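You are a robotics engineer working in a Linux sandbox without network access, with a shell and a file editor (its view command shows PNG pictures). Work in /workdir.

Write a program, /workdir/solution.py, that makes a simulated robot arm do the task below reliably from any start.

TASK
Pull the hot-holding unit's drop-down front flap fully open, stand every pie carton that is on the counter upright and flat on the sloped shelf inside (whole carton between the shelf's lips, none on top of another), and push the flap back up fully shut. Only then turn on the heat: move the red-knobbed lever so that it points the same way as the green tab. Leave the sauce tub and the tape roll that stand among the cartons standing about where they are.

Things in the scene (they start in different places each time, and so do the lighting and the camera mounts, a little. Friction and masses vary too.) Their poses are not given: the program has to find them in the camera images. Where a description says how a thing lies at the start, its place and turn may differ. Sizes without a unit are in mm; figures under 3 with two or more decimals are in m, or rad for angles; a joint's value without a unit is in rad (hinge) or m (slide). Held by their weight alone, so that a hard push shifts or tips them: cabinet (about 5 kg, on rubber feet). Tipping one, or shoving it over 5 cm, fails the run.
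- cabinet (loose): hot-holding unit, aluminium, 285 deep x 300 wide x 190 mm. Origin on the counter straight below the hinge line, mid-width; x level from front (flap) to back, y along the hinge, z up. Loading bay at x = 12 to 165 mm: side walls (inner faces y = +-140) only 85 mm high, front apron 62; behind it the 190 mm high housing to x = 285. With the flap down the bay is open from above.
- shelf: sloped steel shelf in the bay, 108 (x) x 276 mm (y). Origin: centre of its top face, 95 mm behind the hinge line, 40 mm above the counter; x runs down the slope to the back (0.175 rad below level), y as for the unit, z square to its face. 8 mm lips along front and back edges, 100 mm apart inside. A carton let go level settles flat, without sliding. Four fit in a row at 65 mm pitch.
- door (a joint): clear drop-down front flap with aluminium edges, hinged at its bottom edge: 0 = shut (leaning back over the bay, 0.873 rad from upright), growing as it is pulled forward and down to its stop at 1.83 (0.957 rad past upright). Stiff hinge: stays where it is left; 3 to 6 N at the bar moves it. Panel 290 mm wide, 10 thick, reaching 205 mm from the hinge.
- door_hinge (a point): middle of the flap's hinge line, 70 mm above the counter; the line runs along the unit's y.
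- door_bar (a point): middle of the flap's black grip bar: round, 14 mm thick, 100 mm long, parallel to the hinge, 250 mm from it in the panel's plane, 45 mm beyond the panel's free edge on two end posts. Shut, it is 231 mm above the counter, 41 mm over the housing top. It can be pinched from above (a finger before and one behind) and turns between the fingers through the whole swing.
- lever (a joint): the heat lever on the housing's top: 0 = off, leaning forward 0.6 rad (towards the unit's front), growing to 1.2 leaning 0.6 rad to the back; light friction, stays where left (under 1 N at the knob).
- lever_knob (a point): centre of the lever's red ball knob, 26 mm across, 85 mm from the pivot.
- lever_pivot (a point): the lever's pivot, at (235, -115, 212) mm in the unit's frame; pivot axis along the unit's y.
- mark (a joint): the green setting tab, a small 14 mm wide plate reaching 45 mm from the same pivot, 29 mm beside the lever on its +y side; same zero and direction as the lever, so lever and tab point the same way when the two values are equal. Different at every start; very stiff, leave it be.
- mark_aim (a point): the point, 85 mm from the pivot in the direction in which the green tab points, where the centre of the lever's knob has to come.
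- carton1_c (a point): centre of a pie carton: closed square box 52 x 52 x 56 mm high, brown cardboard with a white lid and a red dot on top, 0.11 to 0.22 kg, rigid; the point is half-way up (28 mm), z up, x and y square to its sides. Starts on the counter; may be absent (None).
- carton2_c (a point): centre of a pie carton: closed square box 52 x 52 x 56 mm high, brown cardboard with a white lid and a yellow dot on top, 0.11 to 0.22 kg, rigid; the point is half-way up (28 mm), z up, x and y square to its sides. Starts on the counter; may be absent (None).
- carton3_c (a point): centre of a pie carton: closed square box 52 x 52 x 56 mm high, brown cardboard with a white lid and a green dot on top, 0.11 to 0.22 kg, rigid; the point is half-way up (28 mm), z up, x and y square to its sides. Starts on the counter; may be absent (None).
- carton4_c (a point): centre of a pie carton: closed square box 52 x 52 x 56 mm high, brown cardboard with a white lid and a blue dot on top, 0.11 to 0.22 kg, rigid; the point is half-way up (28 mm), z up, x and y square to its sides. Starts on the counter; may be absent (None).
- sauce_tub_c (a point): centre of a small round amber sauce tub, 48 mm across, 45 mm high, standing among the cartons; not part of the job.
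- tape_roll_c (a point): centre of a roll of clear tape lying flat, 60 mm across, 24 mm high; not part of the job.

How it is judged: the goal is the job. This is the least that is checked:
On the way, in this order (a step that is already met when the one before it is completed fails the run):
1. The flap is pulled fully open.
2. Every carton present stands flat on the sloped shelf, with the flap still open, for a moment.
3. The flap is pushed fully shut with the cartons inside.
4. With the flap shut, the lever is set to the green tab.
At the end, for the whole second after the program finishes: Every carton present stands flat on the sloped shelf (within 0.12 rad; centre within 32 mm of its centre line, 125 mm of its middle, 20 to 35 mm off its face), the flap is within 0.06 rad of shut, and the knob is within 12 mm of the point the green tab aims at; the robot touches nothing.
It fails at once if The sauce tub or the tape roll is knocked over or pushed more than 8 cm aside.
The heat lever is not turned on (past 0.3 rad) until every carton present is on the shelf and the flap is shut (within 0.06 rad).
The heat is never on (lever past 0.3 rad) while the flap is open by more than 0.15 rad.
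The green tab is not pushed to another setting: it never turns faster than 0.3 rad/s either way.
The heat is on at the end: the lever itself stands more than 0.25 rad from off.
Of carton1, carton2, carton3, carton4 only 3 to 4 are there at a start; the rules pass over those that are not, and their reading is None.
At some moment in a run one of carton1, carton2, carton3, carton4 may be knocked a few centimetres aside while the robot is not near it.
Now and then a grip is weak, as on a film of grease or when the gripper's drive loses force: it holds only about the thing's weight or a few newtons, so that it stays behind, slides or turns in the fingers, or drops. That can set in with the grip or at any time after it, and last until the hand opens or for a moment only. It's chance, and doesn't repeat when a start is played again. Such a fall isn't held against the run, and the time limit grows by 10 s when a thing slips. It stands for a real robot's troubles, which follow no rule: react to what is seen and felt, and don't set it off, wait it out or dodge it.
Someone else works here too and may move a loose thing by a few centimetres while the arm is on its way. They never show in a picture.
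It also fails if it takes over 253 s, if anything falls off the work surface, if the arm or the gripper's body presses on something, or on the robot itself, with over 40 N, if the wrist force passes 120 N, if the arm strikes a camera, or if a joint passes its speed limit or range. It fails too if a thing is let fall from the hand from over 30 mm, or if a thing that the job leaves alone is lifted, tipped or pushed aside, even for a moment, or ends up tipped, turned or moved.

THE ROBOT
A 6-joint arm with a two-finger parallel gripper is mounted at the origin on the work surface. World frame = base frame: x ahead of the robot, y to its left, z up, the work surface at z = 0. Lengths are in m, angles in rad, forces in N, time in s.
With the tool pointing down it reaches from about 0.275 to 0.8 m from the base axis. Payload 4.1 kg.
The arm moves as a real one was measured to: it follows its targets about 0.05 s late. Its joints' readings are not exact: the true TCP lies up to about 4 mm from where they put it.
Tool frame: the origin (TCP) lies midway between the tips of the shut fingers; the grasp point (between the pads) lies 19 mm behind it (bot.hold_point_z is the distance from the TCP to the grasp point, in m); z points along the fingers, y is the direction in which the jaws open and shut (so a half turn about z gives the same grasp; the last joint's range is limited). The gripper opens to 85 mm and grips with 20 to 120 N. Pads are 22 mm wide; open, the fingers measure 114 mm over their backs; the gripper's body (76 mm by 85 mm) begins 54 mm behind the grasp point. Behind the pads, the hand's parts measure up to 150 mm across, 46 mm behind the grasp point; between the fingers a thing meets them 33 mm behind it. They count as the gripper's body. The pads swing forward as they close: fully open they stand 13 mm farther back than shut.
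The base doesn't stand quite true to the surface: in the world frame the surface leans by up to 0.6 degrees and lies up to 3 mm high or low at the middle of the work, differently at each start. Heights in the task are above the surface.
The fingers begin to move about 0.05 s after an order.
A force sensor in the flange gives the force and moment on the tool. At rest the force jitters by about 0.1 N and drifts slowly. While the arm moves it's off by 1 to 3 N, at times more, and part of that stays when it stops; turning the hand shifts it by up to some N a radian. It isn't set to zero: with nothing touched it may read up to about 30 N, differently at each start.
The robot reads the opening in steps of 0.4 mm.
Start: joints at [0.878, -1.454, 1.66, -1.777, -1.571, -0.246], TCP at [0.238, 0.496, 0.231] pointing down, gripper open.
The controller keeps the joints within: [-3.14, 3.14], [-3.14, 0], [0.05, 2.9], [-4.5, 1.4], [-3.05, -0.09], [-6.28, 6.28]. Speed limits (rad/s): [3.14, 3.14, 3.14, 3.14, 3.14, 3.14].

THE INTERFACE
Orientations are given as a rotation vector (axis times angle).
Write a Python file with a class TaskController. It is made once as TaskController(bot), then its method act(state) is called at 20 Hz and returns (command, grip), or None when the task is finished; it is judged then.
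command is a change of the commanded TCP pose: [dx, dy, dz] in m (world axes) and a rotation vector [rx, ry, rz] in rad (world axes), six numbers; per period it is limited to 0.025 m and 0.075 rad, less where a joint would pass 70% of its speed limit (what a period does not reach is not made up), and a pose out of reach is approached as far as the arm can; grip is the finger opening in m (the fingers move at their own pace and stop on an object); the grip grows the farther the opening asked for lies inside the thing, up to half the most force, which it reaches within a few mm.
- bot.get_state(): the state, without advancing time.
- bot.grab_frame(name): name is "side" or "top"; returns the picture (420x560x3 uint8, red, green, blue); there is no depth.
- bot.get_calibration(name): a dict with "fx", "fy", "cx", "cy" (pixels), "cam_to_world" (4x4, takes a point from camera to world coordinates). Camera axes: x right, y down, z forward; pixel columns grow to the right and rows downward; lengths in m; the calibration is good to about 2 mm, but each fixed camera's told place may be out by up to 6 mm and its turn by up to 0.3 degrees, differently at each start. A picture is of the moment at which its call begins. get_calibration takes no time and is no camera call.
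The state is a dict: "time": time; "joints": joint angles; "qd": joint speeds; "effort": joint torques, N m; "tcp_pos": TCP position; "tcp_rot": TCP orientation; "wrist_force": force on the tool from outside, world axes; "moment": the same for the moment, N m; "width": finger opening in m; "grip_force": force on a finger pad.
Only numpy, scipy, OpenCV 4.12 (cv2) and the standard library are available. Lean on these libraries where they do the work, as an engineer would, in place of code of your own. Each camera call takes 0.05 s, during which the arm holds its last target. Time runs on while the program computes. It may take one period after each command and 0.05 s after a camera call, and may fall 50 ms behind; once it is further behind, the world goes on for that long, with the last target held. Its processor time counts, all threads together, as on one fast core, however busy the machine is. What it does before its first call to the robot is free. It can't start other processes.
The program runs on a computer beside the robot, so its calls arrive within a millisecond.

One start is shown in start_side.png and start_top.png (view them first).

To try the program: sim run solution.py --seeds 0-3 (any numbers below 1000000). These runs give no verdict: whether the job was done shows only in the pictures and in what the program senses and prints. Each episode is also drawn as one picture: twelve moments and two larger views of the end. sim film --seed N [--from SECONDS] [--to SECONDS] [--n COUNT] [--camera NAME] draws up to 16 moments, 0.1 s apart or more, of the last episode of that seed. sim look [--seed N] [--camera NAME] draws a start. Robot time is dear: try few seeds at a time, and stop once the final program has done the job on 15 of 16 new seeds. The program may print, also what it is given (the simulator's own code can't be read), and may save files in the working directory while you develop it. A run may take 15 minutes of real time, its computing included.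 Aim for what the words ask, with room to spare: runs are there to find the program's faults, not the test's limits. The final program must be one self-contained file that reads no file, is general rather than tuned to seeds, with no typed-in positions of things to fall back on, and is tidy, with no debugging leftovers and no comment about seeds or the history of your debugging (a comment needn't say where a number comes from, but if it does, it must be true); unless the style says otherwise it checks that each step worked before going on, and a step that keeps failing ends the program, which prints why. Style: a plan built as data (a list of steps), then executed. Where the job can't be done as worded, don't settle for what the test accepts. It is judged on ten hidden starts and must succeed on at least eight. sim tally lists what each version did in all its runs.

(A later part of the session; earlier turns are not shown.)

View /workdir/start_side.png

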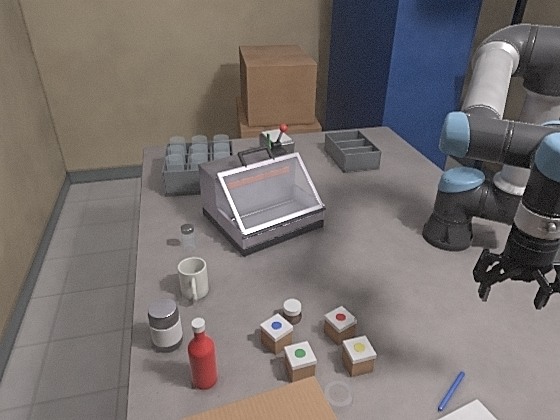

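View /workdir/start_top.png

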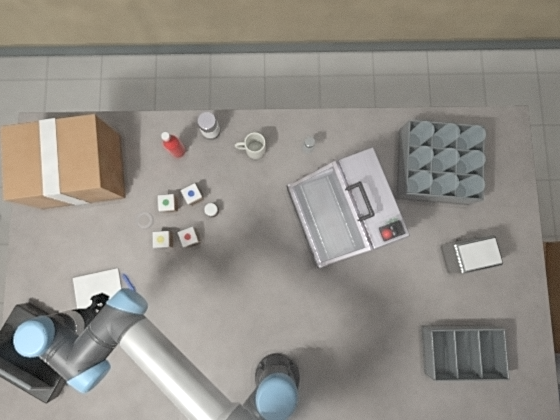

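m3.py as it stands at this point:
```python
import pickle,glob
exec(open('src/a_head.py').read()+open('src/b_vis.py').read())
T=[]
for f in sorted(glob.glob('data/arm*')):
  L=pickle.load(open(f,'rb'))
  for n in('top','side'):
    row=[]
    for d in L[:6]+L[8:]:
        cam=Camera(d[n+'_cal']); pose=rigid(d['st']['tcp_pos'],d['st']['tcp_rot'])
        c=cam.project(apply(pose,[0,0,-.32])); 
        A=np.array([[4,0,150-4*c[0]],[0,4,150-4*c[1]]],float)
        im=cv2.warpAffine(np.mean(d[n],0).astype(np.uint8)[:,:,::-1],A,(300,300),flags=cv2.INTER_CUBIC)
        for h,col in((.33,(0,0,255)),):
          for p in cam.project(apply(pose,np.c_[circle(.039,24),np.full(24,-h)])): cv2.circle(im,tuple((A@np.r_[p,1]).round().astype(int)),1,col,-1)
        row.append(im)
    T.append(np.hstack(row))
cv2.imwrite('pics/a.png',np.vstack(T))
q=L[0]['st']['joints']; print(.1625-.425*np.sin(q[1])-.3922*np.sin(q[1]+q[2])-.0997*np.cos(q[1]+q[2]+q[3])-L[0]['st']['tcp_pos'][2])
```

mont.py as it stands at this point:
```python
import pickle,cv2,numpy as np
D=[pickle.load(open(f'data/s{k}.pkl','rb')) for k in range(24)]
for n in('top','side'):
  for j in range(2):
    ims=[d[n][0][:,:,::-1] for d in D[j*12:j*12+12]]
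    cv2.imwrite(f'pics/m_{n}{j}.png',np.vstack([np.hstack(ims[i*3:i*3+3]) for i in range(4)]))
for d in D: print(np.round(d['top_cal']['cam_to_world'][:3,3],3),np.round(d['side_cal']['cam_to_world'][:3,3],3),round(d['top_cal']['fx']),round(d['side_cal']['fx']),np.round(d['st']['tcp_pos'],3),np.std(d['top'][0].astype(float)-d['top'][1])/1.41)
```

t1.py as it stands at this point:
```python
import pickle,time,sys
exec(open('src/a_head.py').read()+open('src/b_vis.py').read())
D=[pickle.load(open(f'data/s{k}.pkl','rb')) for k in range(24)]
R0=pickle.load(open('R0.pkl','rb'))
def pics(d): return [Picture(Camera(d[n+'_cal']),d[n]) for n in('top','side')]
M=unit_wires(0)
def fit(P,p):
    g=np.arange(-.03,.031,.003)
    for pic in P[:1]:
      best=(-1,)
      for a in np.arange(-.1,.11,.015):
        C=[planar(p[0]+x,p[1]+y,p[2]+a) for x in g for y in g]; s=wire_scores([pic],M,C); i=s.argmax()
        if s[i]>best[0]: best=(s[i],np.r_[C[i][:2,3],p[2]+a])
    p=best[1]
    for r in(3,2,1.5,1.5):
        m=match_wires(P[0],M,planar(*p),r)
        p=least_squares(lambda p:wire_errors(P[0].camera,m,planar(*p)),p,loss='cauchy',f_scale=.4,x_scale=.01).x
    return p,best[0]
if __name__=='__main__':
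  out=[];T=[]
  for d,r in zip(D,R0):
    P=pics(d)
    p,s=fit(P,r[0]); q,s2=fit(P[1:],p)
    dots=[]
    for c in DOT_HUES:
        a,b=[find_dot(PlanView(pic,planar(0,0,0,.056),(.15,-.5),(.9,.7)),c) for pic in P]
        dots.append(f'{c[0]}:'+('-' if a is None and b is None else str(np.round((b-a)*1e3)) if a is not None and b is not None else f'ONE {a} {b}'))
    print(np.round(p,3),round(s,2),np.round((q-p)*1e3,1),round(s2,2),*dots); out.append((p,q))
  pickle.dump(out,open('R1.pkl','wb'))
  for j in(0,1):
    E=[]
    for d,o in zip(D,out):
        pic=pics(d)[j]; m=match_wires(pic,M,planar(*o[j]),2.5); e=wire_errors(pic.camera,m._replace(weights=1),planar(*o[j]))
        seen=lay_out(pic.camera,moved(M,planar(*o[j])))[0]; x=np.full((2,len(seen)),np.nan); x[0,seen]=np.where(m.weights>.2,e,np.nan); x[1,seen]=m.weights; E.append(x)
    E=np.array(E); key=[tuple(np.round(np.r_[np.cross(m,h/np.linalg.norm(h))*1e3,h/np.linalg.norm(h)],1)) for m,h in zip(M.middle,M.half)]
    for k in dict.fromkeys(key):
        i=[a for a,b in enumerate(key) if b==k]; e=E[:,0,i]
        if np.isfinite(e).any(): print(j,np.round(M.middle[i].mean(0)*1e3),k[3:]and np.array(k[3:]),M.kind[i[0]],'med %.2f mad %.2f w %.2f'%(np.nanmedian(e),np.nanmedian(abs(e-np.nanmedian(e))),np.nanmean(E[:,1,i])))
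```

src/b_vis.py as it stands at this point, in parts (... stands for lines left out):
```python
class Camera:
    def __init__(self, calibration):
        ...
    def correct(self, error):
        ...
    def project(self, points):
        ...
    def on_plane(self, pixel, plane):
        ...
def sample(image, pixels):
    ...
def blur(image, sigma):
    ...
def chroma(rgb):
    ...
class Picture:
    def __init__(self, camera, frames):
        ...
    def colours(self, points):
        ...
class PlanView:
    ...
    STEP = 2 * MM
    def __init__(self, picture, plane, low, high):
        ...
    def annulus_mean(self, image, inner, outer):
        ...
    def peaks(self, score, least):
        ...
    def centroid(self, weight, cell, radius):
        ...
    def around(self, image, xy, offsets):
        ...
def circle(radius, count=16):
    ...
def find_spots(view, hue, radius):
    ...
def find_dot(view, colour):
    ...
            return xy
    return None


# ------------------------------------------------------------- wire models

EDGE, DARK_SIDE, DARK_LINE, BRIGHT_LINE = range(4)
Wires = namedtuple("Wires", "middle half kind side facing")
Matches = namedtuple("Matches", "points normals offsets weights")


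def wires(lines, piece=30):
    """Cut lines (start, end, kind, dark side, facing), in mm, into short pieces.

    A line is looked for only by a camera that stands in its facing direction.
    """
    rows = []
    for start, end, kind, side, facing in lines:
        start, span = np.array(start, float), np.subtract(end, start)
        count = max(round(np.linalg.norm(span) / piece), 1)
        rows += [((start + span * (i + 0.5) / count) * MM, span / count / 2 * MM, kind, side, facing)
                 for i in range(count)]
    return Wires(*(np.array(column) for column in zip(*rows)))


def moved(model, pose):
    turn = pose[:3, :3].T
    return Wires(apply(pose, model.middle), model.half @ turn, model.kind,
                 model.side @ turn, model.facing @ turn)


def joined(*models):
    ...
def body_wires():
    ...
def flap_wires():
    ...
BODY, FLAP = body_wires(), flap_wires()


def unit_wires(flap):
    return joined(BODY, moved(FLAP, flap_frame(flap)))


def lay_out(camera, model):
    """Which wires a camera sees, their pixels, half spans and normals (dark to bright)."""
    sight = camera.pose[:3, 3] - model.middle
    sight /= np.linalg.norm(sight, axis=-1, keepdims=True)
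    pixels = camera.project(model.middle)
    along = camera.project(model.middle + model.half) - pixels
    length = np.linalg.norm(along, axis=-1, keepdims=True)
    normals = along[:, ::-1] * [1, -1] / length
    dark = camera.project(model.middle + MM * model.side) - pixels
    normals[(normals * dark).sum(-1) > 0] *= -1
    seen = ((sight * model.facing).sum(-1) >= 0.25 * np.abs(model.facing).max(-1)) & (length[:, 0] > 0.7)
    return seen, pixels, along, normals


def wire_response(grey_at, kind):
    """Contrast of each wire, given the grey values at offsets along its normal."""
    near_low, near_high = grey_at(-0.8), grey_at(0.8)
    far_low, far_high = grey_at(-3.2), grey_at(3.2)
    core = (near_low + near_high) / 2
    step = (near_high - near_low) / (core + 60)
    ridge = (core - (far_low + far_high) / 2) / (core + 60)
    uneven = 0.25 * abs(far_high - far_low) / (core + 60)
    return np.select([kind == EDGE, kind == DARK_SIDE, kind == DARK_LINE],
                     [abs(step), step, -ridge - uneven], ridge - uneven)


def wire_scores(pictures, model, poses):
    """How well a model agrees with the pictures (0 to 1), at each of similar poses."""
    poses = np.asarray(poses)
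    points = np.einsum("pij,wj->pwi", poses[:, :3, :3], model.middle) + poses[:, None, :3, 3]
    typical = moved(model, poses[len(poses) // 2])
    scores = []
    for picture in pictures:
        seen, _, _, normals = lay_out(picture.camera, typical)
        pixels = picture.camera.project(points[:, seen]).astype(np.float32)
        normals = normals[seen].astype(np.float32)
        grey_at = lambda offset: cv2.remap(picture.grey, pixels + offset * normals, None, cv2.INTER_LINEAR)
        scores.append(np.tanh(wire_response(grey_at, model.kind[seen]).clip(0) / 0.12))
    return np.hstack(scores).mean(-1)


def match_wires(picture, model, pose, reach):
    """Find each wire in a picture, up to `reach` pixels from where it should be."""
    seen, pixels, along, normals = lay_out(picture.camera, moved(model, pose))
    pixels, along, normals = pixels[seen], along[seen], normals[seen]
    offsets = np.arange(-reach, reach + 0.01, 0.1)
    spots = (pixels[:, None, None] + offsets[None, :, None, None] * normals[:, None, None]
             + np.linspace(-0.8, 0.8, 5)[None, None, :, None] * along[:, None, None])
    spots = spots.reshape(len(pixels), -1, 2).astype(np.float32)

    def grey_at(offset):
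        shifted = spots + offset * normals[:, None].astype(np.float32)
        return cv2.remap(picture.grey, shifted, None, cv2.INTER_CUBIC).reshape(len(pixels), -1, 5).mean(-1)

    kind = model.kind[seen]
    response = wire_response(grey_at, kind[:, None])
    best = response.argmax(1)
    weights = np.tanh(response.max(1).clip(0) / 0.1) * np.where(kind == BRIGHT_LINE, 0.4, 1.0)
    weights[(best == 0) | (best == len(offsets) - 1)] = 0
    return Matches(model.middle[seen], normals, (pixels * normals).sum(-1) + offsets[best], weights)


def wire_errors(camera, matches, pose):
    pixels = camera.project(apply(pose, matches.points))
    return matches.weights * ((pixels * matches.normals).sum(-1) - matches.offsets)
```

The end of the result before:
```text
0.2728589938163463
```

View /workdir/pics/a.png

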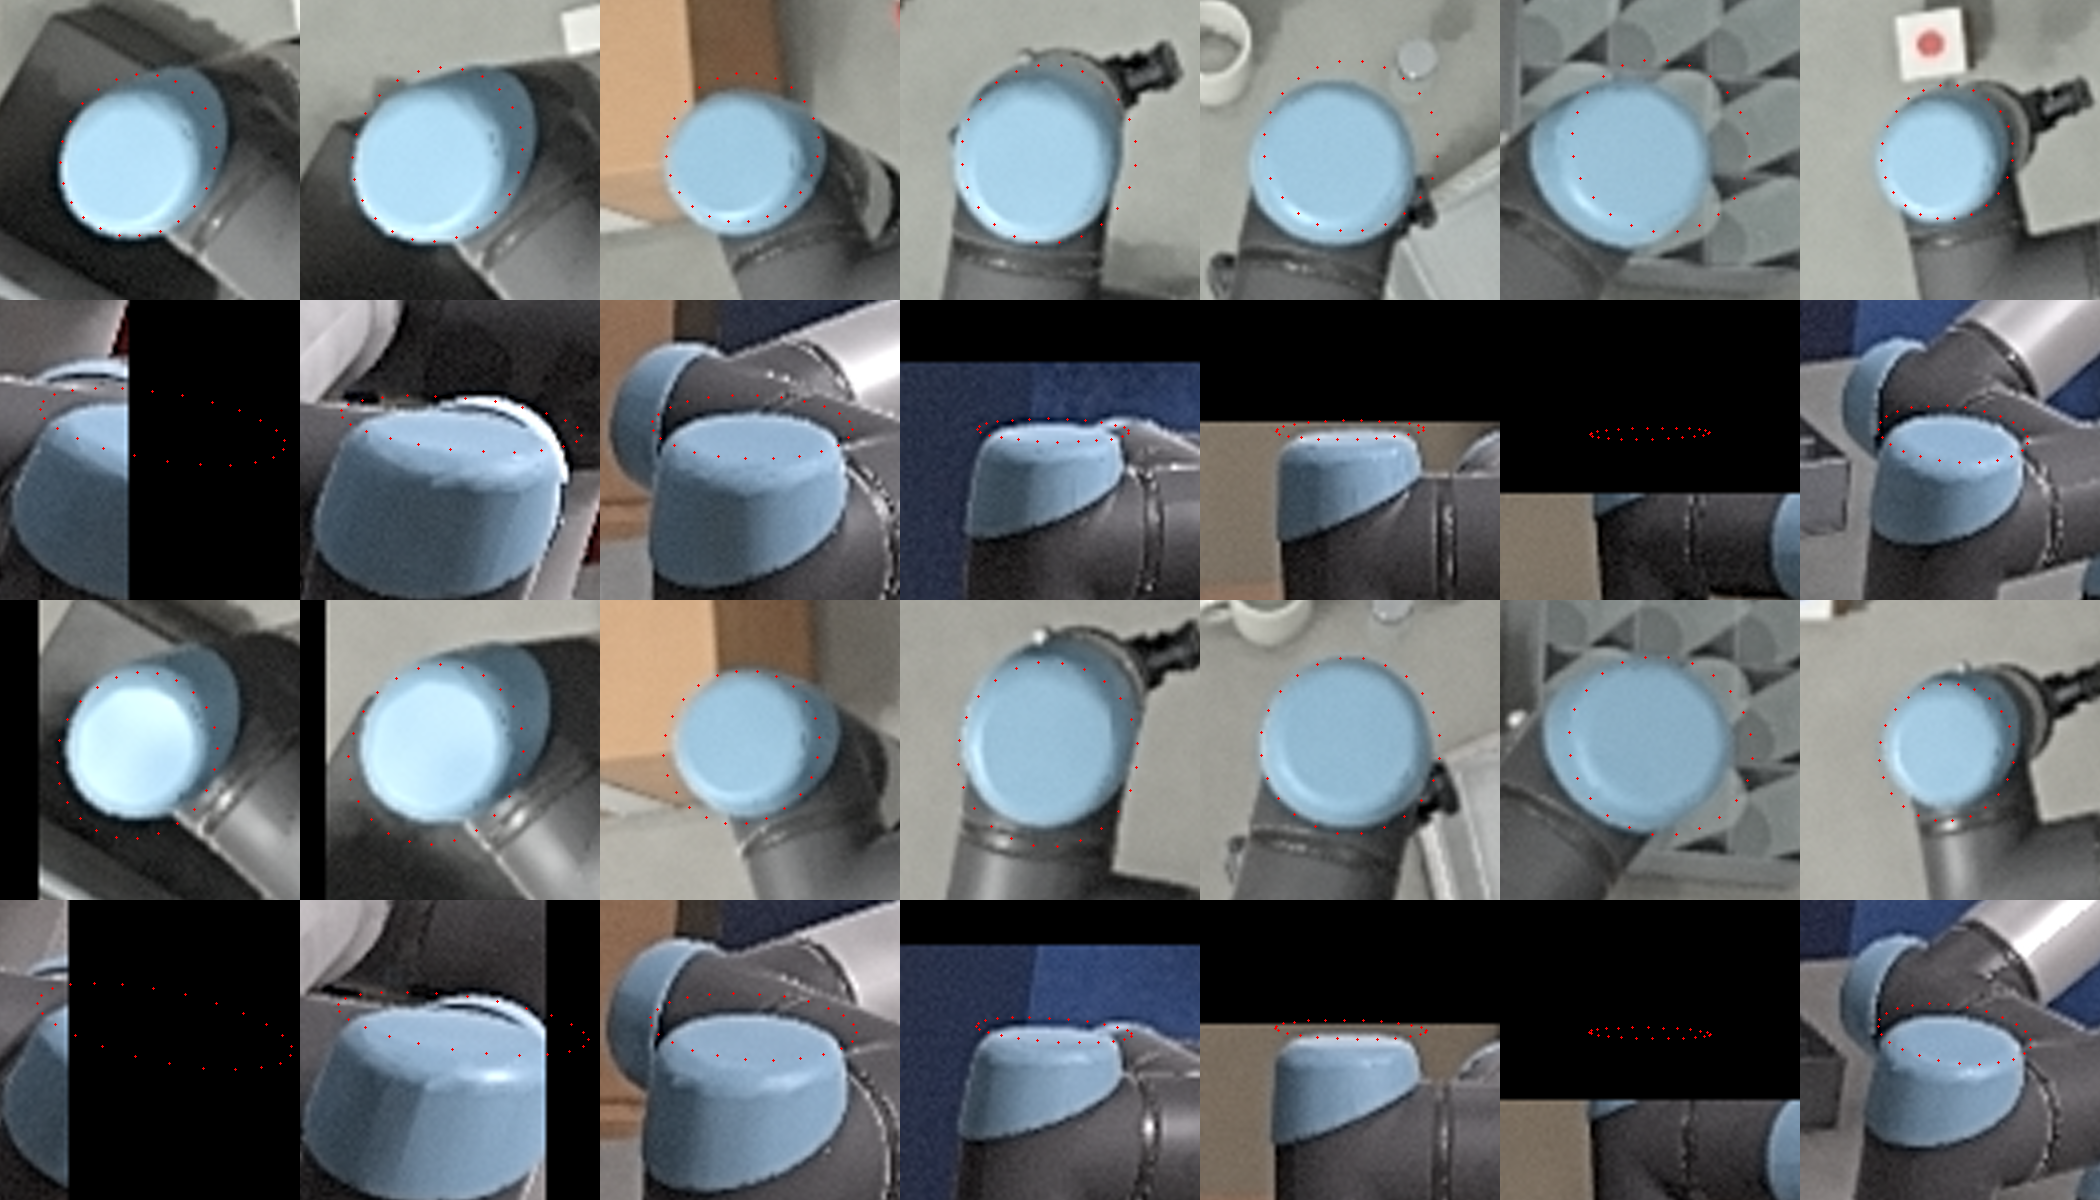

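```bash
cd /workdir; cat > t2.py <<'E'
import pickle,time,sys,glob
import scipy.sparse as sp
exec(open('src/a_head.py').read()+open('src/b_vis.py').read())
D=[pickle.load(open(f'data/s{k}.pkl','rb')) for k in range(24)]
R1=pickle.load(open('R1.pkl','rb'))
G0=dict(px0=200,px1=272,py0=-137,py1=-93,pz=194,fx=12,pl=24,pl0=0,hw=150,hb=285,bw=150,post=50,fr=199,fy=139,fn=0,r1=30,h1=327,r2=36,h2=321,r3=38,h3=296,sl=17,k1t=0,k1s=0,ft=0,fs=0,dz=56.5)
SG=dict(px0=10,px1=10,py0=10,py1=10,pz=3,fx=10,pl=5,pl0=3,hw=3,hb=3,bw=3,post=3,fr=5,fy=5,fn=5,r1=5,h1=10,r2=5,h2=10,r3=5,h3=10,sl=10,k1t=50,k1s=50,ft=10,fs=10,dz=.1)
def model(g):
    a,top,front=(0,0,0),(0,0,1),(-1,0,0); st=(0,0,1)
    L=[((g['hb'],-150,190),(g['hb'],150,190),EDGE,a,top),((g['fx'],-150,g['pl']),(g['fx'],150,g['pl']),DARK_SIDE,(0,0,-1),front),((g['fx'],-150,g['pl0']),(g['fx'],150,g['pl0']),DARK_SIDE,top,front),
     ((g['px0'],-137,g['pz']),(g['px0'],-93,g['pz']),DARK_SIDE,(1,0,0),st),((g['px1'],-137,g['pz']),(g['px1'],-93,g['pz']),DARK_SIDE,front,st),((200,g['py0'],g['pz']),(270,g['py0'],g['pz']),DARK_SIDE,(0,1,0),st)]
    for s in(-1,1):
        y=s*g['bw'];o=(0,s,0)
        L+=[((165,s*g['hw'],190),(285,s*g['hw'],190),EDGE,a,top),((12,y,g['pl']),(285,y,g['pl']),DARK_SIDE,(0,0,-1),o),((12,y,g['pl0']),(285,y,g['pl0']),DARK_SIDE,top,o),((285,s*150,24),(285,s*150,190),EDGE,a,o),((165,s*150,95),(165,s*150,180),EDGE,a,o)]
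    h=[((0,-45,250),(0,45,250))]+[((0,s*g['post'],212),(0,s*g['post'],242)) for s in(-1,1)]
    f=[((g['fn'],-135,g['fr']),(g['fn'],135,g['fr']))]+[((g['fn'],s*g['fy'],20),(g['fn'],s*g['fy'],190)) for s in(-1,1)]
    return joined(wires(L),moved(joined(wires([(p,q,DARK_LINE,a,a) for p,q in h],12),wires([(p,q,BRIGHT_LINE,a,a) for p,q in f])),flap_frame(0)))
def cap(g,st):
    c=circle(1,48); q=st['joints'][0]; o=c@[np.cos(q),np.sin(q)]
    P=np.vstack([np.c_[c*g['r1'],np.full(48,g['h1'])],np.c_[c*g['r2'],np.full(48,g['h2'])],np.c_[c*g['r3'],g['h3']-g['sl']*o]])*MM
    return P+st['tcp_pos']
N=circle(1,20)
def match_cap(pic,P,reach):
    uv=pic.camera.project(P); i=(uv@N.T).argmax(0); p=uv[i]
    t=blur(pic.rgb[...,1]-pic.rgb[...,0],.8); o=np.arange(-reach,reach+.01,.1)
    S=p[:,None,None]+o[None,:,None,None]*N[:,None,None]+np.arange(-2,3)[None,None,:,None]*(N[:,::-1]*[1,-1])[:,None,None]
    r=(sample(t,S-N[:,None,None])-sample(t,S+N[:,None,None])).mean(-1); b=r.argmax(1)
    w=(r.max(1)>6)&(b>0)&(b<len(o)-1)&(p>8).all(1)&(p<[552,412]).all(1)
    return (p*N).sum(1)+o[b],w
class Cam2(Camera):
    k=0;f=0
    def project(s,P):
        l=unapply(s.pose,P); x=l[...,:2]/l[...,2:]; return x*(1+s.f+s.k*(x*x).sum(-1,keepdims=True))*s.focal+s.centre
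def ground(v): return rigid((.5,.1,v[0]),(v[1],v[2],0))@rigid((-.5,-.1,0))
arms=[pickle.load(open(f,'rb')) for f in glob.glob('data/arm*')]
S=[]
for d,r in zip(D,R1):
    cams=[Cam2(d[n+'_cal']) for n in('top','side')]; P=[Picture(c,d[n]) for c,n in zip(cams,('top','side'))]
    views=[(d['st'],P)]
    for L in arms:
        if np.allclose(L[0]['top_cal']['cam_to_world'],d['top_cal']['cam_to_world']): views=[(e['st'],[Picture(c,e[n]) for c,n in zip(cams,('top','side'))]) for e in L]
    dots=[];x=[]
    for c in DOT_HUES:
        o=[find_dot(PlanView(pic,planar(0,0,0,.056),(.15,-.5),(.9,.7)),c) for pic in P]
        if all(a is not None for a in o): dots.append([cam.project(np.r_[a,.056]) for cam,a in zip(cams,o)]); x+=list(o[0])
    S.append(dict(cams=cams,P=P,views=views,dots=np.array(dots),x=np.r_[np.zeros(15),r[0],x],init=r))
sig=np.r_[[.003]*3,[.0022]*3,[.003]*3,[.0022]*3,.002,.005,.005]
def setup(s,x,g):
    for j,c in enumerate(s['cams']): c.correct(x[6*j:6*j+6]); c.k=g['k1'+'ts'[j]]*1e-3; c.f=g['f'+'ts'[j]]*1e-3
    Gd=ground(x[12:15]); return Gd,Gd@planar(*x[15:18])
def res(s,x,g,M,parts=False):
    Gd,U=setup(s,x,g); out=[]
    for j,c in enumerate(s['cams']):
        seen,m=s['m'][j]; out.append(wire_errors(c,m._replace(points=M.middle[seen]),U)/.7)
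    for j,c in enumerate(s['cams']):
        out.append(((c.project(apply(Gd,np.c_[x[18:].reshape(-1,2),np.full(len(s['dots']),g['dz']*MM)]))-s['dots'][:,j])/.25).ravel())
    for j,c in enumerate(s['cams']):
        out.append(np.concatenate([w*((c.project(cap(g,st))@N.T).max(0)-o)/1. for (st,_),(o,w) in zip(s['views'],s['c'][j])]))
    out=[np.sign(o)*np.sqrt(np.log1p(o*o)) for o in out] if not parts else out
    out.append(x[:15]/sig)
    return out if parts else np.concatenate(out)
def jac(f,x,h):
    r=f(x); return r,np.array([(f(x+h*e)-r)/h for e in np.eye(len(x))]).T
g=dict(G0); K=list(g)
for k in sys.argv[1:]: SG[k]=1e-3
for it in range(9):
    M=model(g); H=np.diag([1/SG[k]**2 for k in K]); b=np.array([(G0[k]-g[k])/SG[k]**2 for k in K])
    Ms=[model({**g,k:g[k]+.01}) for k in K]
    for s in S:
        Gd,U=setup(s,s['x'],g); s['m']=[];s['c']=[]
        for j,pic in enumerate(s['P']):
            u=planar(*s['init'][j]) if it==0 else U
            s['m'].append((lay_out(pic.camera,moved(M,u))[0],match_wires(pic,M,u,2.5 if it<4 else 1.5)))
            s['c'].append([match_cap(P[j],cap(g,st),7 if it<2 else 3) for st,P in s['views']])
        s['x']=least_squares(lambda x:res(s,x,g,M),s['x'],x_scale=.003,max_nfev=15).x
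        r,J=jac(lambda x:res(s,x,g,M),s['x'],1e-6)
        Jg=np.array([(res(s,s['x'],{**g,k:g[k]+.01},m)-r)/.01 for k,m in zip(K,Ms)]).T
        Jg-=J@np.linalg.lstsq(J,Jg,rcond=None)[0]; H+=Jg.T@Jg; b-=Jg.T@r
    if it>0:
        for k,dv in zip(K,np.linalg.solve(H,b)): g[k]+=dv
sd=np.sqrt(np.diag(np.linalg.inv(H)))
print({k:f'{g[k]:.1f}±{e:.1f}' for k,e in zip(K,sd)})
for s in S:
    o=res(s,s['x'],g,M,True); print(np.round(s['x'][:15]*1e3,1),np.round(s['x'][15:18],3),[round(float(np.sqrt(np.mean(a[a!=0]**2))),2) if (a!=0).any() else 0 for a in o])
print(np.round(np.mean([s['x'][:15] for s in S],0)*1e3,1),np.round(np.std([s['x'][:15] for s in S],0)*1e3,1))
pickle.dump((g,[s['x'] for s in S]),open('G.pkl','wb'))
M=model(g)
for j in(0,1):
    E=[]
    for s in S:
        Gd,U=setup(s,s['x'],g); seen,m=s['m'][j]; e=wire_errors(s['cams'][j],m._replace(weights=1,points=M.middle[seen]),U)
        x=np.full((2,len(seen)),np.nan); x[0,seen]=np.where(m.weights>.2,e,np.nan); x[1,seen]=m.weights; E.append(x)
    E=np.array(E); key=[tuple(np.round(np.r_[np.cross(m,h/np.linalg.norm(h))*1e3,h/np.linalg.norm(h)],1)) for m,h in zip(M.middle,M.half)]
    for k in dict.fromkeys(key):
        i=[a for a,b in enumerate(key) if b==k]; e=E[:,0,i]
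        if np.isfinite(e).any(): print(j,np.round(M.middle[i].mean(0)*1e3),np.array(k[3:]),M.kind[i[0]],'med %.2f mad %.2f w %.2f'%(np.nanmedian(e),np.nanmedian(abs(e-np.nanmedian(e))),np.nanmean(E[:,1,i])))
E
sed -i 's/^import pickle,time,sys,glob/import pickle,time,sys,glob,numpy;numpy.set_printoptions(linewidth=200,suppress=True)/' t2.py; time OMP_NUM_THREADS=1 python3 t2.py
```

```text
{'px0': '205.1±0.6', 'px1': '276.2±0.6', 'py0': '-137.4±0.4', 'py1': '-93.0±10.0', 'pz': '200.2±0.7', 'fx': '6.5±1.7', 'pl': '31.2±1.4', 'pl0': '3.3±1.5', 'hw': '148.3±0.2', 'hb': '289.7±0.3', 'bw': '148.6±0.8', 'post': '50.1±0.2', 'fr': '206.4±0.4', 'fy': '139.5±0.4', 'fn': '-6.8±0.6', 'r1': '29.4±1.3', 'h1': '326.7±1.0', 'r2': '35.6±0.3', 'h2': '319.6±0.8', 'r3': '38.2±0.1', 'h3': '293.3±0.5', 'sl': '16.8±0.4', 'k1t': '6.2±2.3', 'k1s': '1.2±3.9', 'ft': '1.3±1.4', 'fs': '3.1±1.2', 'dz': '56.5±0.1'}
[ 1.8  5.2  0.6 -0.6  0.5 -1.5 -0.2 -1.7 -2.6 -0.2 -0.   4.5  0.9  7.2  1.2] [ 0.519 -0.08  -1.344] [0.61, 0.58, 0.15, 0.12, 0.4, 0.51, 0.88]
[-0.4  1.3 -2.6  0.4  0.3  0.1 -0.7  0.   2.6  0.1 -0.7 -1.1 -1.8  0.9 -1.4] [ 0.508 -0.13  -1.214] [0.55, 0.35, 0.36, 0.29, 0.28, 0.2, 0.45]
[ 0.9  3.9  0.3 -0.7  0.5 -2.5  3.2 -3.9  0.2  2.7  2.5 -0.5 -0.3  6.2  0.1] [ 0.516 -0.12  -1.329] [0.26, 0.43, 0.3, 0.25, 0.39, 0.19, 0.83]
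[ 5.4 -2.1 -2.2  2.3  3.6  1.7  0.6 -2.7 -3.4 -2.7 -1.2  2.3 -2.2  5.3  7.1] [ 0.478 -0.09  -1.115] [0.78, 0.53, 0.18, 0.14, 0.43, 0.47, 1.09]
[-1.4 -2.8 -1.7  0.3 -0.7 -0.  -0.7  1.1 -1.6 -0.8  0.9  0.6  1.2  2.9 -1.2] [ 0.582 -0.04  -1.296] [0.51, 0.51, 0.29, 0.22, 0.25, 0.2, 0.46]
[-0.9 -1.2 -2.   0.5  0.4 -1.9  1.3 -0.3 -0.5 -0.5  1.8  1.9 -0.5  5.   6.6] [ 0.513 -0.117 -1.334] [0.41, 0.6, 0.24, 0.17, 0.33, 0.23, 0.64]
[ 0.4  0.7 -0.6 -0.  -0.2 -2.3  0.6  1.  -0.   1.1  1.7  1.7 -0.1  7.4  2.2] [ 0.551 -0.109 -1.282] [0.6, 0.54, 0.17, 0.13, 0.57, 0.44, 0.59]
[-1.7 -1.4 -0.3  1.5  0.3  2.8 -1.5 -0.9  1.  -0.1 -2.3 -2.1  0.9  3.   2.8] [ 0.54  -0.113 -1.26 ] [0.37, 0.61, 0.29, 0.19, 0.34, 0.21, 0.63]
[-1.6  0.8  0.3 -0.6 -0.4 -0.   0.3  3.3 -0.2 -1.8 -0.2  1.3  1.1  1.5  4.1] [ 0.488 -0.125 -1.16 ] [0.39, 0.67, 0.23, 0.15, 0.19, 0.31, 0.5]
[ 1.3  5.5  1.4 -1.7  0.1 -3.7  2.1 -3.7  0.7  2.2  1.5  1.9 -1.9 -0.3  6.6] [ 0.519 -0.106 -1.154] [0.44, 0.56, 0.19, 0.15, 0.62, 0.25, 0.97]
[-0.8  1.4  0.2  0.   0.2 -1.  -0.8 -0.9  1.2  1.6 -0.5  1.  -0.4  9.9  5.5] [ 0.514 -0.145 -1.319] [0.66, 0.48, 0.23, 0.18, 0.36, 0.17, 0.67]
[-0.5 -4.5  1.4  2.6 -1.2 -0.3  3.6  3.   1.1 -0.5  2.5  1.7 -1.2 -5.9 -0.8] [ 0.509 -0.066 -1.343] [0.78, 0.48, 0.26, 0.22, 0.22, 0.32, 0.84]
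[ 1.  -0.  -0.7 -0.3  0.1 -3.1  0.2  0.7  2.9 -1.7  2.3  1.1  1.1 -3.9 -1.8] [ 0.55  -0.029 -1.308] [0.47, 0.57, 0.27, 0.18, 0.18, 0.23, 0.65]
[ 2.3  2.   2.2 -1.6  0.4 -1.9 -1.4  3.2 -0.5 -0.5 -0.5  3.1  0.2  0.9  5.1] [ 0.5   -0.114 -1.285] [0.72, 0.57, 0.15, 0.11, 0.4, 0.23, 0.71]
[ 2.4 -1.6  1.8  0.8  1.2 -0.3  2.4 -0.8  0.1 -1.   1.5 -0.4  1.  -5.8 -0.4] [ 0.502 -0.09  -1.135] [0.3, 0.49, 0.27, 0.25, 0.3, 0.17, 0.56]
[ 2.2  0.5 -0.1  0.4  0.7 -0.  -2.  -0.7  0.5  1.5 -1.2 -0.2 -0.6  4.1  1.7] [ 0.501 -0.13  -1.339] [0.57, 0.52, 0.19, 0.12, 0.3, 0.28, 0.44]
[-2.  -2.5 -1.2  0.3 -1.4 -0.7  3.2  1.5 -1.7 -1.7  2.9  1.3  1.8 -2.5  1.7] [ 0.505 -0.106 -1.267] [0.56, 0.52, 0.35, 0.18, 0.16, 0.3, 0.7]
[ 3.7 -3.6 -0.8  2.1  3.1 -0.4 -0.5  2.9  0.7 -1.3  0.6  0.5  0.2  7.8  1.4] [ 0.547 -0.138 -1.261] [0.36, 0.54, 0.2, 0.15, 0.46, 0.34, 0.81]
[ 0.1  0.8 -2.4 -0.1  0.7 -0.3 -1.3 -1.1 -0.6  1.5 -0.  -0.9 -1.2  8.5 -3.2] [ 0.463 -0.1   -1.337] [0.67, 0.62, 0.3, 0.25, 0.41, 0.22, 0.61]
[ 2.1  1.7 -2.6  0.   0.7 -0.8  3.2  1.  -0.5 -0.7  2.2 -1.1  1.1  1.1 -0.8] [ 0.528 -0.043 -1.333] [0.69, 0.42, 0.31, 0.24, 0.27, 0.26, 0.57]
[-1.7 -0.5  1.3  0.4 -1.3  0.5  4.1  0.2 -0.2 -0.3  1.7 -0.2  0.6 -5.7 -0.8] [ 0.466 -0.123 -1.224] [0.25, 0.41, 0.29, 0.28, 0.27, 0.23, 0.58]
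[-1.1 -0.7  2.1 -0.3 -0.8 -1.4 -0.2  2.1  0.3 -0.   0.2  3.3 -1.4 -0.2  4.1] [ 0.483 -0.137 -1.191] [0.25, 0.44, 0.32, 0.16, 0.21, 0.25, 0.59]
[ 4.3  3.1  1.4 -2.4  2.6 -0.9 -1.7 -2.3 -3.8 -0.2 -1.6  1.2 -0.  -0.8  6.6] [ 0.491 -0.123 -1.331] [0.31, 0.41, 0.24, 0.19, 0.39, 0.23, 0.86]
[-2.1  0.8  0.4 -1.7 -1.2 -2.3  1.6  2.  -0.5 -1.1  1.8  3.1  0.7  0.2  1.5] [ 0.5   -0.076 -1.325] [0.31, 0.57, 0.44, 0.2, 0.29, 0.24, 0.65]
[ 0.6  0.3 -0.2  0.1  0.3 -0.8  0.6  0.1 -0.2 -0.2  0.7  1.  -0.   2.   2. ] [2.1 2.5 1.5 1.2 1.3 1.4 1.8 2.  1.6 1.3 1.5 1.6 1.1 4.6 3. ]
0 [290.   0. 190.] [0. 1. 0.] 0 med -0.04 mad 0.21 w 0.94
0 [ 205. -115.  200.] [0. 1. 0.] 1 med -0.07 mad 0.15 w 1.00
0 [ 276. -115.  200.] [0. 1. 0.] 1 med 0.17 mad 0.20 w 1.00
0 [ 235. -137.  200.] [1. 0. 0.] 1 med -0.02 mad 0.11 w 1.00
0 [ 225. -148.  190.] [1. 0. 0.] 0 med -0.00 mad 0.19 w 0.87
0 [225. 148. 190.] [1. 0. 0.] 0 med 0.21 mad 0.19 w 0.90
0 [192.   0. 231.] [0. 1. 0.] 2 med -0.11 mad 0.50 w 0.83
0 [174. -50. 216.] [0.8 0.  0.6] 2 med -0.04 mad 0.16 w 1.00
0 [174.  50. 216.] [0.8 0.  0.6] 2 med -0.08 mad 0.19 w 0.98
0 [154.   0. 208.] [0. 1. 0.] 3 med 0.04 mad 0.33 w 0.31
0 [  76. -140.  143.] [0.8 0.  0.6] 3 med 0.43 mad 0.14 w 0.09
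0 [ 76. 140. 143.] [0.8 0.  0.6] 3 med -0.06 mad 0.23 w 0.09
1 [290.   0. 190.] [0. 1. 0.] 0 med -0.25 mad 0.49 w 0.68
1 [ 6.  0. 31.] [0. 1. 0.] 1 med 0.03 mad 0.14 w 1.00
1 [6. 0. 3.] [0. 1. 0.] 1 med -0.07 mad 0.10 w 0.99
1 [ 205. -115.  200.] [0. 1. 0.] 1 med 1.35 mad 0.00 w 0.02
1 [ 276. -115.  200.] [0. 1. 0.] 1 med -0.64 mad 0.32 w 0.66
1 [ 235. -137.  200.] [1. 0. 0.] 1 med -0.01 mad 0.20 w 0.80
1 [ 225. -148.  190.] [1. 0. 0.] 0 med 0.10 mad 0.35 w 0.69
1 [225. 148. 190.] [1. 0. 0.] 0 med -0.19 mad 0.20 w 0.88
1 [148. 149.  31.] [1. 0. 0.] 1 med 0.02 mad 0.15 w 0.99
1 [148. 149.   3.] [1. 0. 0.] 1 med -0.02 mad 0.08 w 0.97
1 [285. 150. 107.] [0. 0. 1.] 0 med 0.07 mad 0.11 w 0.73
1 [165. 150. 137.] [0. 0. 1.] 0 med -0.30 mad 0.16 w 0.70
1 [192.   0. 231.] [0. 1. 0.] 2 med 0.38 mad 0.61 w 0.25
1 [174. -50. 216.] [0.8 0.  0.6] 2 med -0.01 mad 0.90 w 0.43
1 [174.  50. 216.] [0.8 0.  0.6] 2 med 0.17 mad 0.85 w 0.46
1 [154.   0. 208.] [0. 1. 0.] 3 med -0.04 mad 0.35 w 0.36
1 [  76. -140.  143.] [0.8 0.  0.6] 3 med 0.00 mad 0.40 w 0.27
1 [ 76. 140. 143.] [0.8 0.  0.6] 3 med 0.10 mad 0.39 w 0.37

real	1m1.227s
user	0m59.078s
sys	0m2.610s
```

```bash
cd /workdir; python3 - <<'E'
s=open('src/b_vis.py').read()
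s=s.replace('"middle half kind side facing"','"middle half kind side facing radius"')
s=s.replace('def wires(lines, piece=30):','def wires(lines, piece=30, radius=0):')
s=s.replace('''span / count / 2 * MM, kind, side, facing)
''','''span / count / 2 * MM,
                  kind, side, facing, radius * MM)
''')
s=s.replace("model.facing @ turn)","model.facing @ turn, model.radius)")
a=s.index('def lay_out'); b=s.index('def wire_errors')
s=s[:a]+'''def lay_out(camera, model):
    """Where a camera sees the wires; normals point from the dark side to the bright one."""
    sight = camera.pose[:3, 3] - model.middle
    distance = np.linalg.norm(sight, axis=-1)
    pixels = camera.project(model.middle)
    along = camera.project(model.middle + model.half) - pixels
    length = np.linalg.norm(along, axis=-1)
    normals = along[:, ::-1] * [1, -1] / length[:, None]
    dark = camera.project(model.middle + MM * model.side) - pixels
    normals[(normals * dark).sum(-1) > 0] *= -1
    facing = (sight * model.facing).sum(-1) / distance > 0.25
    seen = (facing | ~model.facing.any(-1)) & (length > 0.7)
    radius = model.radius * camera.focal[0] / distance
    return Layout(seen, *(part[seen] for part in (pixels, along, normals, radius, model.kind)))


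def wire_contrast(picture, layout, pixels):
    """The contrast that each wire has at trial pixels, given as (wire, trial, 2)."""
    def grey(offset):
        shifted = pixels + (layout.normals * offset[:, None])[:, None]
        return cv2.remap(picture.grey, shifted.astype(np.float32), None, cv2.INTER_CUBIC)

    inner, outer = layout.radius - 0.8, layout.radius + 0.8
    low, high = grey(-outer), grey(outer)
    core = (grey(-inner) + grey(inner)) / 2
    step, ridge = high - low, core - (low + high) / 2
    kind = layout.kind[:, None]
    contrast = np.select([kind == EDGE, kind == DARK_SIDE, kind == DARK_LINE],
                         [abs(step), step, -ridge - abs(step) / 5], ridge - abs(step) / 5)
    return contrast / (core + 60)


def wire_scores(pictures, model, poses):
    """How well a model agrees with the pictures (0 to 1), at each of similar poses."""
    poses = np.asarray(poses)
    points = np.einsum("pij,wj->wpi", poses[:, :3, :3], model.middle) + poses[:, :3, 3]
    typical = moved(model, poses[len(poses) // 2])
    contrasts = []
    for picture in pictures:
        layout = lay_out(picture.camera, typical)
        contrasts.append(wire_contrast(picture, layout, picture.camera.project(points[layout.seen])))
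    return np.tanh(np.vstack(contrasts).clip(0) / 0.12).mean(0)


def match_wires(picture, model, pose, reach):
    """Find each wire in a picture, up to `reach` pixels from where it should be."""
    layout = lay_out(picture.camera, moved(model, pose))
    offsets = np.arange(-reach, reach + 0.01, 0.1)
    trials = layout.pixels[:, None] + offsets[:, None] * layout.normals[:, None]
    contrast = np.mean([wire_contrast(picture, layout, trials + share * layout.along[:, None])
                        for share in np.linspace(-0.8, 0.8, 5)], axis=0)
    best = contrast.argmax(1)
    weights = np.tanh(contrast.max(1).clip(0) / 0.1) * np.where(layout.kind == BRIGHT_LINE, 0.5, 1.0)
    weights[(best == 0) | (best == len(offsets) - 1)] = 0
    found = (layout.pixels * layout.normals).sum(-1) + offsets[best]
    return Matches(model.middle[layout.seen], layout.normals, found, weights)


'''+s[b:]
s=s.replace('Matches = named','Layout = namedtuple("Layout", "seen pixels along normals radius kind")\nMatches = named')
open('src/b_vis.py','w').write(s)
s=open('t2.py').read()
s=s.replace("wires([(p,q,DARK_LINE,a,a) for p,q in h],12),wires([(p,q,BRIGHT_LINE,a,a) for p,q in f])),flap_frame(0)","wires([(p,q,DARK_LINE,a,a) for p,q in h[:1]],15,7),wires([(p,q,DARK_LINE,a,a) for p,q in h[1:]],15,5),wires([(p,q,BRIGHT_LINE,a,a) for p,q in f],30,7)),flap_frame(g['flap']*1e-3)")
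s=s.replace("dz=56.5)","dz=56.5,flap=0,lev=0)").replace("dz=.1)","dz=.1,flap=10,lev=10)").replace("st=(0,0,1)","st=(0,0,.4)")
s=s.replace("S.append(dict(","""kn=[]
    for pic,p in zip(P,r):
        k=apply(planar(*p),knob_point(0)); eye=pic.camera.pose[:3,3]; Rr=Rotation.align_vectors([eye-k],[UP])[0].as_rotvec(); pl=rigid(k,Rr)
        sp_=find_spots(PlanView(pic,pl,(-.05,-.05),(.05,.05)),0,.013); kn.append(pic.camera.project(apply(pl,np.r_[sp_[0][1],0])))
    S.append(dict(kn=kn,""")
s=s.replace("    out=[np.sign","    out.append(np.concatenate([(c.project(apply(U,knob_point(g['lev']*1e-3)))-k)/.3 for c,k in zip(s['cams'],s['kn'])]))\n    out=[np.sign")
s=s.replace("print(np.round(s['x'][:15]*1e3,1),","print(np.round(o[6]*.3,2),np.round(s['x'][:15]*1e3,1),")
open('t2.py','w').write(s)
E
time OMP_NUM_THREADS=1 python3 t2.py k1t k1s ft fs
```

```text
{'px0': '199.7±1.1', 'px1': '271.4±1.2', 'py0': '-137.8±0.4', 'py1': '-93.0±10.0', 'pz': '194.0±2.8', 'fx': '1.4±1.7', 'pl': '29.6±1.4', 'pl0': '1.5±1.4', 'hw': '148.6±0.2', 'hb': '282.9±0.3', 'bw': '149.3±0.8', 'post': '49.9±0.2', 'fr': '201.1±0.3', 'fy': '140.0±0.3', 'fn': '-2.7±0.6', 'r1': '28.9±1.6', 'h1': '328.2±1.1', 'r2': '35.4±0.3', 'h2': '321.8±0.7', 'r3': '38.2±0.1', 'h3': '294.6±0.5', 'sl': '16.9±0.4', 'k1t': '0.0±0.0', 'k1s': '0.0±0.0', 'ft': '-0.0±0.0', 'fs': '0.0±0.0', 'dz': '56.5±0.1', 'flap': '61.7±2.1', 'lev': '66.2±4.4'}
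[-1.56 -0.03  0.06  1.58] [ 1.5  5.1  1.1 -0.4  1.1 -1.5 -0.4 -2.9 -1.1 -0.5  0.   4.9  1.7  6.1  1.4] [ 0.519 -0.087 -1.339] [0.62, 0.64, 0.2, 0.17, 0.42, 0.54, 3.71, 0.91]
[ 0.16  0.11 -0.1   1.06] [ 0.3  1.1 -2.7  0.7  0.6  0.7 -1.3 -0.4  2.1  0.5 -1.4 -1.6 -2.3  0.6 -1. ] [ 0.511 -0.138 -1.213] [0.44, 0.43, 0.33, 0.24, 0.29, 0.23, 1.8, 0.53]
[-0.39  0.08  0.08  1.6 ] [ 1.2  3.8 -0.  -0.5  1.4 -1.8  2.6 -4.5 -0.2  3.1  1.6 -0.9 -1.3  8.8  0.1] [ 0.518 -0.13  -1.327] [0.68, 0.5, 0.27, 0.25, 0.41, 0.17, 2.76, 0.9]
[-0.6   0.28  0.57  2.15] [ 4.9 -2.2 -1.6  2.2  4.4  2.   1.4 -3.5 -2.7 -2.7 -2.5  2.1 -1.8  4.5  8.7] [ 0.479 -0.098 -1.111] [0.67, 0.47, 0.17, 0.13, 0.42, 0.52, 3.87, 1.16]
[-0.59  0.02  0.95 -0.85] [-1.6 -3.  -0.5  0.3 -0.4  0.1 -0.7  0.4 -0.2 -0.7  0.6  0.3  1.7  3.3 -1.8] [ 0.583 -0.048 -1.292] [0.41, 0.47, 0.27, 0.2, 0.27, 0.24, 2.34, 0.44]
[-0.59 -0.26  0.45  2.43] [-0.3 -1.7 -1.9  0.6  0.7 -1.6  0.8 -0.9 -0.5 -0.1  1.3  1.8 -0.9  5.7  6.4] [ 0.514 -0.126 -1.332] [0.47, 0.36, 0.22, 0.17, 0.34, 0.13, 4.25, 0.62]
[ 0.59 -0.23 -0.18 -0.8 ] [ 1.2 -0.4 -0.7 -0.3  0.  -2.8 -0.2  0.1  0.4  0.8  1.7  2.1 -0.   4.9  1.1] [ 0.554 -0.116 -1.283] [0.69, 0.64, 0.26, 0.21, 0.57, 0.5, 1.73, 0.55]
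[ 1.88 -0.94 -0.63  0.68] [-1.2 -1.9  0.3  1.5  0.6  2.8 -2.2 -1.7  1.   0.  -2.6 -2.1  0.9  1.9  2.8] [ 0.542 -0.121 -1.259] [0.37, 0.54, 0.38, 0.23, 0.37, 0.27, 3.83, 0.67]
[-0.08  0.11  0.2   1.58] [-0.6  0.5 -0.3 -0.4  0.3  0.6 -0.7  2.4 -2.2 -1.5 -1.1  1.3  0.1  1.6  7.1] [ 0.49  -0.135 -1.157] [0.42, 0.44, 0.19, 0.13, 0.21, 0.13, 2.66, 0.56]
[-0.14  0.06  0.33  1.25] [ 2.3  4.8  1.2 -1.6  0.3 -3.4  1.3 -4.4 -0.2  2.5  0.9  2.  -2.2 -1.2  7.8] [ 0.521 -0.114 -1.15 ] [0.35, 0.5, 0.15, 0.11, 0.62, 0.09, 2.18, 0.99]
[-0.92 -0.13  0.37  2.61] [-0.5  0.8  0.2  0.1  0.8 -1.3 -1.7 -1.9  1.3  1.6 -0.6  1.  -0.7  9.6  5.4] [ 0.516 -0.154 -1.314] [0.51, 0.48, 0.29, 0.23, 0.36, 0.22, 4.66, 0.7]
[-0.95 -0.13  0.23  0.8 ] [-0.5 -4.7  2.4  2.7 -1.  -0.2  3.6  2.2  2.8 -0.4  2.   1.4 -0.6 -5.   0. ] [ 0.509 -0.074 -1.337] [0.71, 0.5, 0.21, 0.18, 0.24, 0.31, 2.11, 0.82]
[-1.88  0.01  0.73  1.09] [ 1.1 -0.6 -0.4 -0.3  0.6 -3.4 -0.2 -0.3  4.  -1.7  2.1  1.4  1.1 -2.6 -1.4] [ 0.551 -0.037 -1.304] [0.55, 0.53, 0.32, 0.2, 0.21, 0.33, 3.82, 0.69]
[-2.38  0.67  0.88  1.88] [ 2.7  1.9  2.5 -1.4  0.7 -1.5 -1.6  2.6  0.  -0.3 -1.3  3.   0.1  1.3  6.7] [ 0.502 -0.123 -1.283] [0.81, 0.57, 0.14, 0.1, 0.44, 0.26, 5.38, 0.73]
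[-1.65  1.    0.93  1.8 ] [ 2.6 -1.5  2.6  1.1  1.6  0.4  2.4 -1.4  0.8 -0.9  0.7 -0.8  1.1 -6.   1.4] [ 0.505 -0.098 -1.134] [0.27, 0.6, 0.26, 0.25, 0.31, 0.22, 4.66, 0.62]
[-1.33  0.16 -0.1   0.6 ] [ 2.   0.6  1.   0.5  1.1  0.5 -2.1 -1.3  1.7  1.6 -1.8 -1.  -0.4  4.1  0.7] [ 0.502 -0.138 -1.337] [0.66, 0.48, 0.21, 0.14, 0.31, 0.29, 2.46, 0.52]
[-0.67  0.36  0.29  0.61] [-1.9 -2.4 -0.5  0.6 -0.9 -0.2  2.9  1.  -0.9 -1.7  2.3  0.9  1.6 -2.3  2.2] [ 0.507 -0.114 -1.265] [0.56, 0.49, 0.25, 0.15, 0.16, 0.44, 1.69, 0.6]
[-1.19 -0.03 -0.03  1.31] [ 4.3 -4.2 -0.2  2.1  3.  -0.6 -1.3  2.5  0.8 -1.1  0.4  0.7  0.2  6.4  0.8] [ 0.549 -0.145 -1.258] [0.3, 0.6, 0.21, 0.15, 0.47, 0.37, 2.95, 0.81]
[ 1.31 -0.52 -0.9   0.17] [ 0.7  0.6 -1.6  0.1  0.5 -0.  -2.  -1.4 -0.6  1.9 -0.3 -1.3 -0.9  6.8 -4.5] [ 0.465 -0.106 -1.338] [0.38, 0.64, 0.3, 0.22, 0.43, 0.28, 2.81, 0.59]
[ 0.19  0.03 -0.71  0.03] [ 2.   1.8 -0.9  0.1  0.8 -0.5  3.3  0.2  0.9 -0.8  1.8 -1.7  1.9 -0.4 -1.4] [ 0.529 -0.05  -1.332] [0.55, 0.53, 0.32, 0.24, 0.25, 0.31, 1.22, 0.56]
[ 0.18 -0.08 -0.1   0.12] [-1.  -0.6  1.7  0.5 -1.1  1.1  3.6 -0.2 -0.3 -0.   1.  -0.7  0.4 -6.6 -1.5] [ 0.468 -0.131 -1.224] [0.28, 0.54, 0.19, 0.17, 0.29, 0.3, 0.43, 0.56]
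[-0.91  0.57  0.59  1.2 ] [-0.5 -0.9  2.2 -0.  -0.4 -0.8 -0.6  1.5  0.3  0.2 -0.6  3.  -1.7 -0.4  5.3] [ 0.485 -0.146 -1.188] [0.31, 0.27, 0.19, 0.12, 0.25, 0.26, 2.86, 0.57]
[-2.69  0.88  0.93  1.95] [ 4.8  2.8  2.  -2.1  3.  -0.7 -2.2 -3.  -3.4 -0.2 -2.2  1.1 -0.2 -1.3  8.4] [ 0.492 -0.131 -1.329] [0.39, 0.32, 0.2, 0.15, 0.42, 0.3, 5.94, 0.96]
[ 0.3  -0.44 -0.01  1.01] [-1.4  0.   0.3 -1.7 -0.9 -2.5  0.8  1.2 -0.8 -1.   1.5  3.4  0.4  0.2  2.1] [ 0.502 -0.084 -1.326] [0.4, 0.42, 0.36, 0.17, 0.28, 0.23, 1.91, 0.62]
[ 0.9 -0.   0.3  0.2  0.7 -0.6  0.2 -0.6  0.1 -0.   0.1  0.9 -0.1  1.7  2.4] [1.9 2.5 1.4 1.2 1.3 1.5 1.9 2.1 1.6 1.4 1.5 1.8 1.2 4.4 3.7]
0 [283.   0. 190.] [0. 1. 0.] 0 med -0.00 mad 0.20 w 0.93
0 [ 200. -115.  194.] [0. 1. 0.] 1 med -0.04 mad 0.23 w 1.00
0 [ 271. -115.  194.] [0. 1. 0.] 1 med -0.02 mad 0.33 w 1.00
0 [ 235. -138.  194.] [1. 0. 0.] 1 med -0.01 mad 0.11 w 1.00
0 [ 225. -149.  190.] [1. 0. 0.] 0 med -0.09 mad 0.18 w 0.88
0 [225. 149. 190.] [1. 0. 0.] 0 med 0.19 mad 0.19 w 0.91
0 [181.   0. 242.] [0. 1. 0.] 2 med -0.20 mad 0.39 w 0.87
0 [165. -50. 226.] [0.7 0.  0.7] 2 med -0.00 mad 0.20 w 0.99
0 [165.  50. 226.] [0.7 0.  0.7] 2 med -0.00 mad 0.11 w 0.95
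0 [144.   0. 210.] [0. 1. 0.] 3 med 0.31 mad 0.58 w 0.38
0 [  74. -140.  144.] [0.7 0.  0.7] 3 med 0.04 mad 0.19 w 0.11
0 [ 74. 140. 144.] [0.7 0.  0.7] 3 med -0.03 mad 0.25 w 0.10
1 [283.   0. 190.] [0. 1. 0.] 0 med -0.09 mad 0.45 w 0.73
1 [ 1.  0. 30.] [0. 1. 0.] 1 med -0.02 mad 0.11 w 1.00
1 [1. 0. 2.] [0. 1. 0.] 1 med 0.00 mad 0.11 w 0.99
1 [ 225. -149.  190.] [1. 0. 0.] 0 med 0.03 mad 0.49 w 0.71
1 [225. 149. 190.] [1. 0. 0.] 0 med -0.36 mad 0.18 w 0.86
1 [148. 149.  30.] [1. 0. 0.] 1 med 0.02 mad 0.17 w 0.99
1 [148. 149.   2.] [1. 0. 0.] 1 med 0.00 mad 0.09 w 0.97
1 [285. 150. 107.] [0. 0. 1.] 0 med 0.20 mad 0.19 w 0.77
1 [165. 150. 137.] [0. 0. 1.] 0 med -0.01 mad 0.11 w 0.74
1 [181.   0. 242.] [0. 1. 0.] 2 med 0.09 mad 0.37 w 0.89
1 [165. -50. 226.] [0.7 0.  0.7] 2 med -0.10 mad 0.38 w 0.55
1 [165.  50. 226.] [0.7 0.  0.7] 2 med -0.20 mad 0.60 w 0.54
1 [144.   0. 210.] [0. 1. 0.] 3 med -0.09 mad 0.20 w 0.45
1 [  74. -140.  144.] [0.7 0.  0.7] 3 med 0.32 mad 0.26 w 0.33
1 [ 74. 140. 144.] [0.7 0.  0.7] 3 med 0.17 mad 0.26 w 0.45

real	1m8.974s
user	1m6.680s
sys	0m2.836s
```

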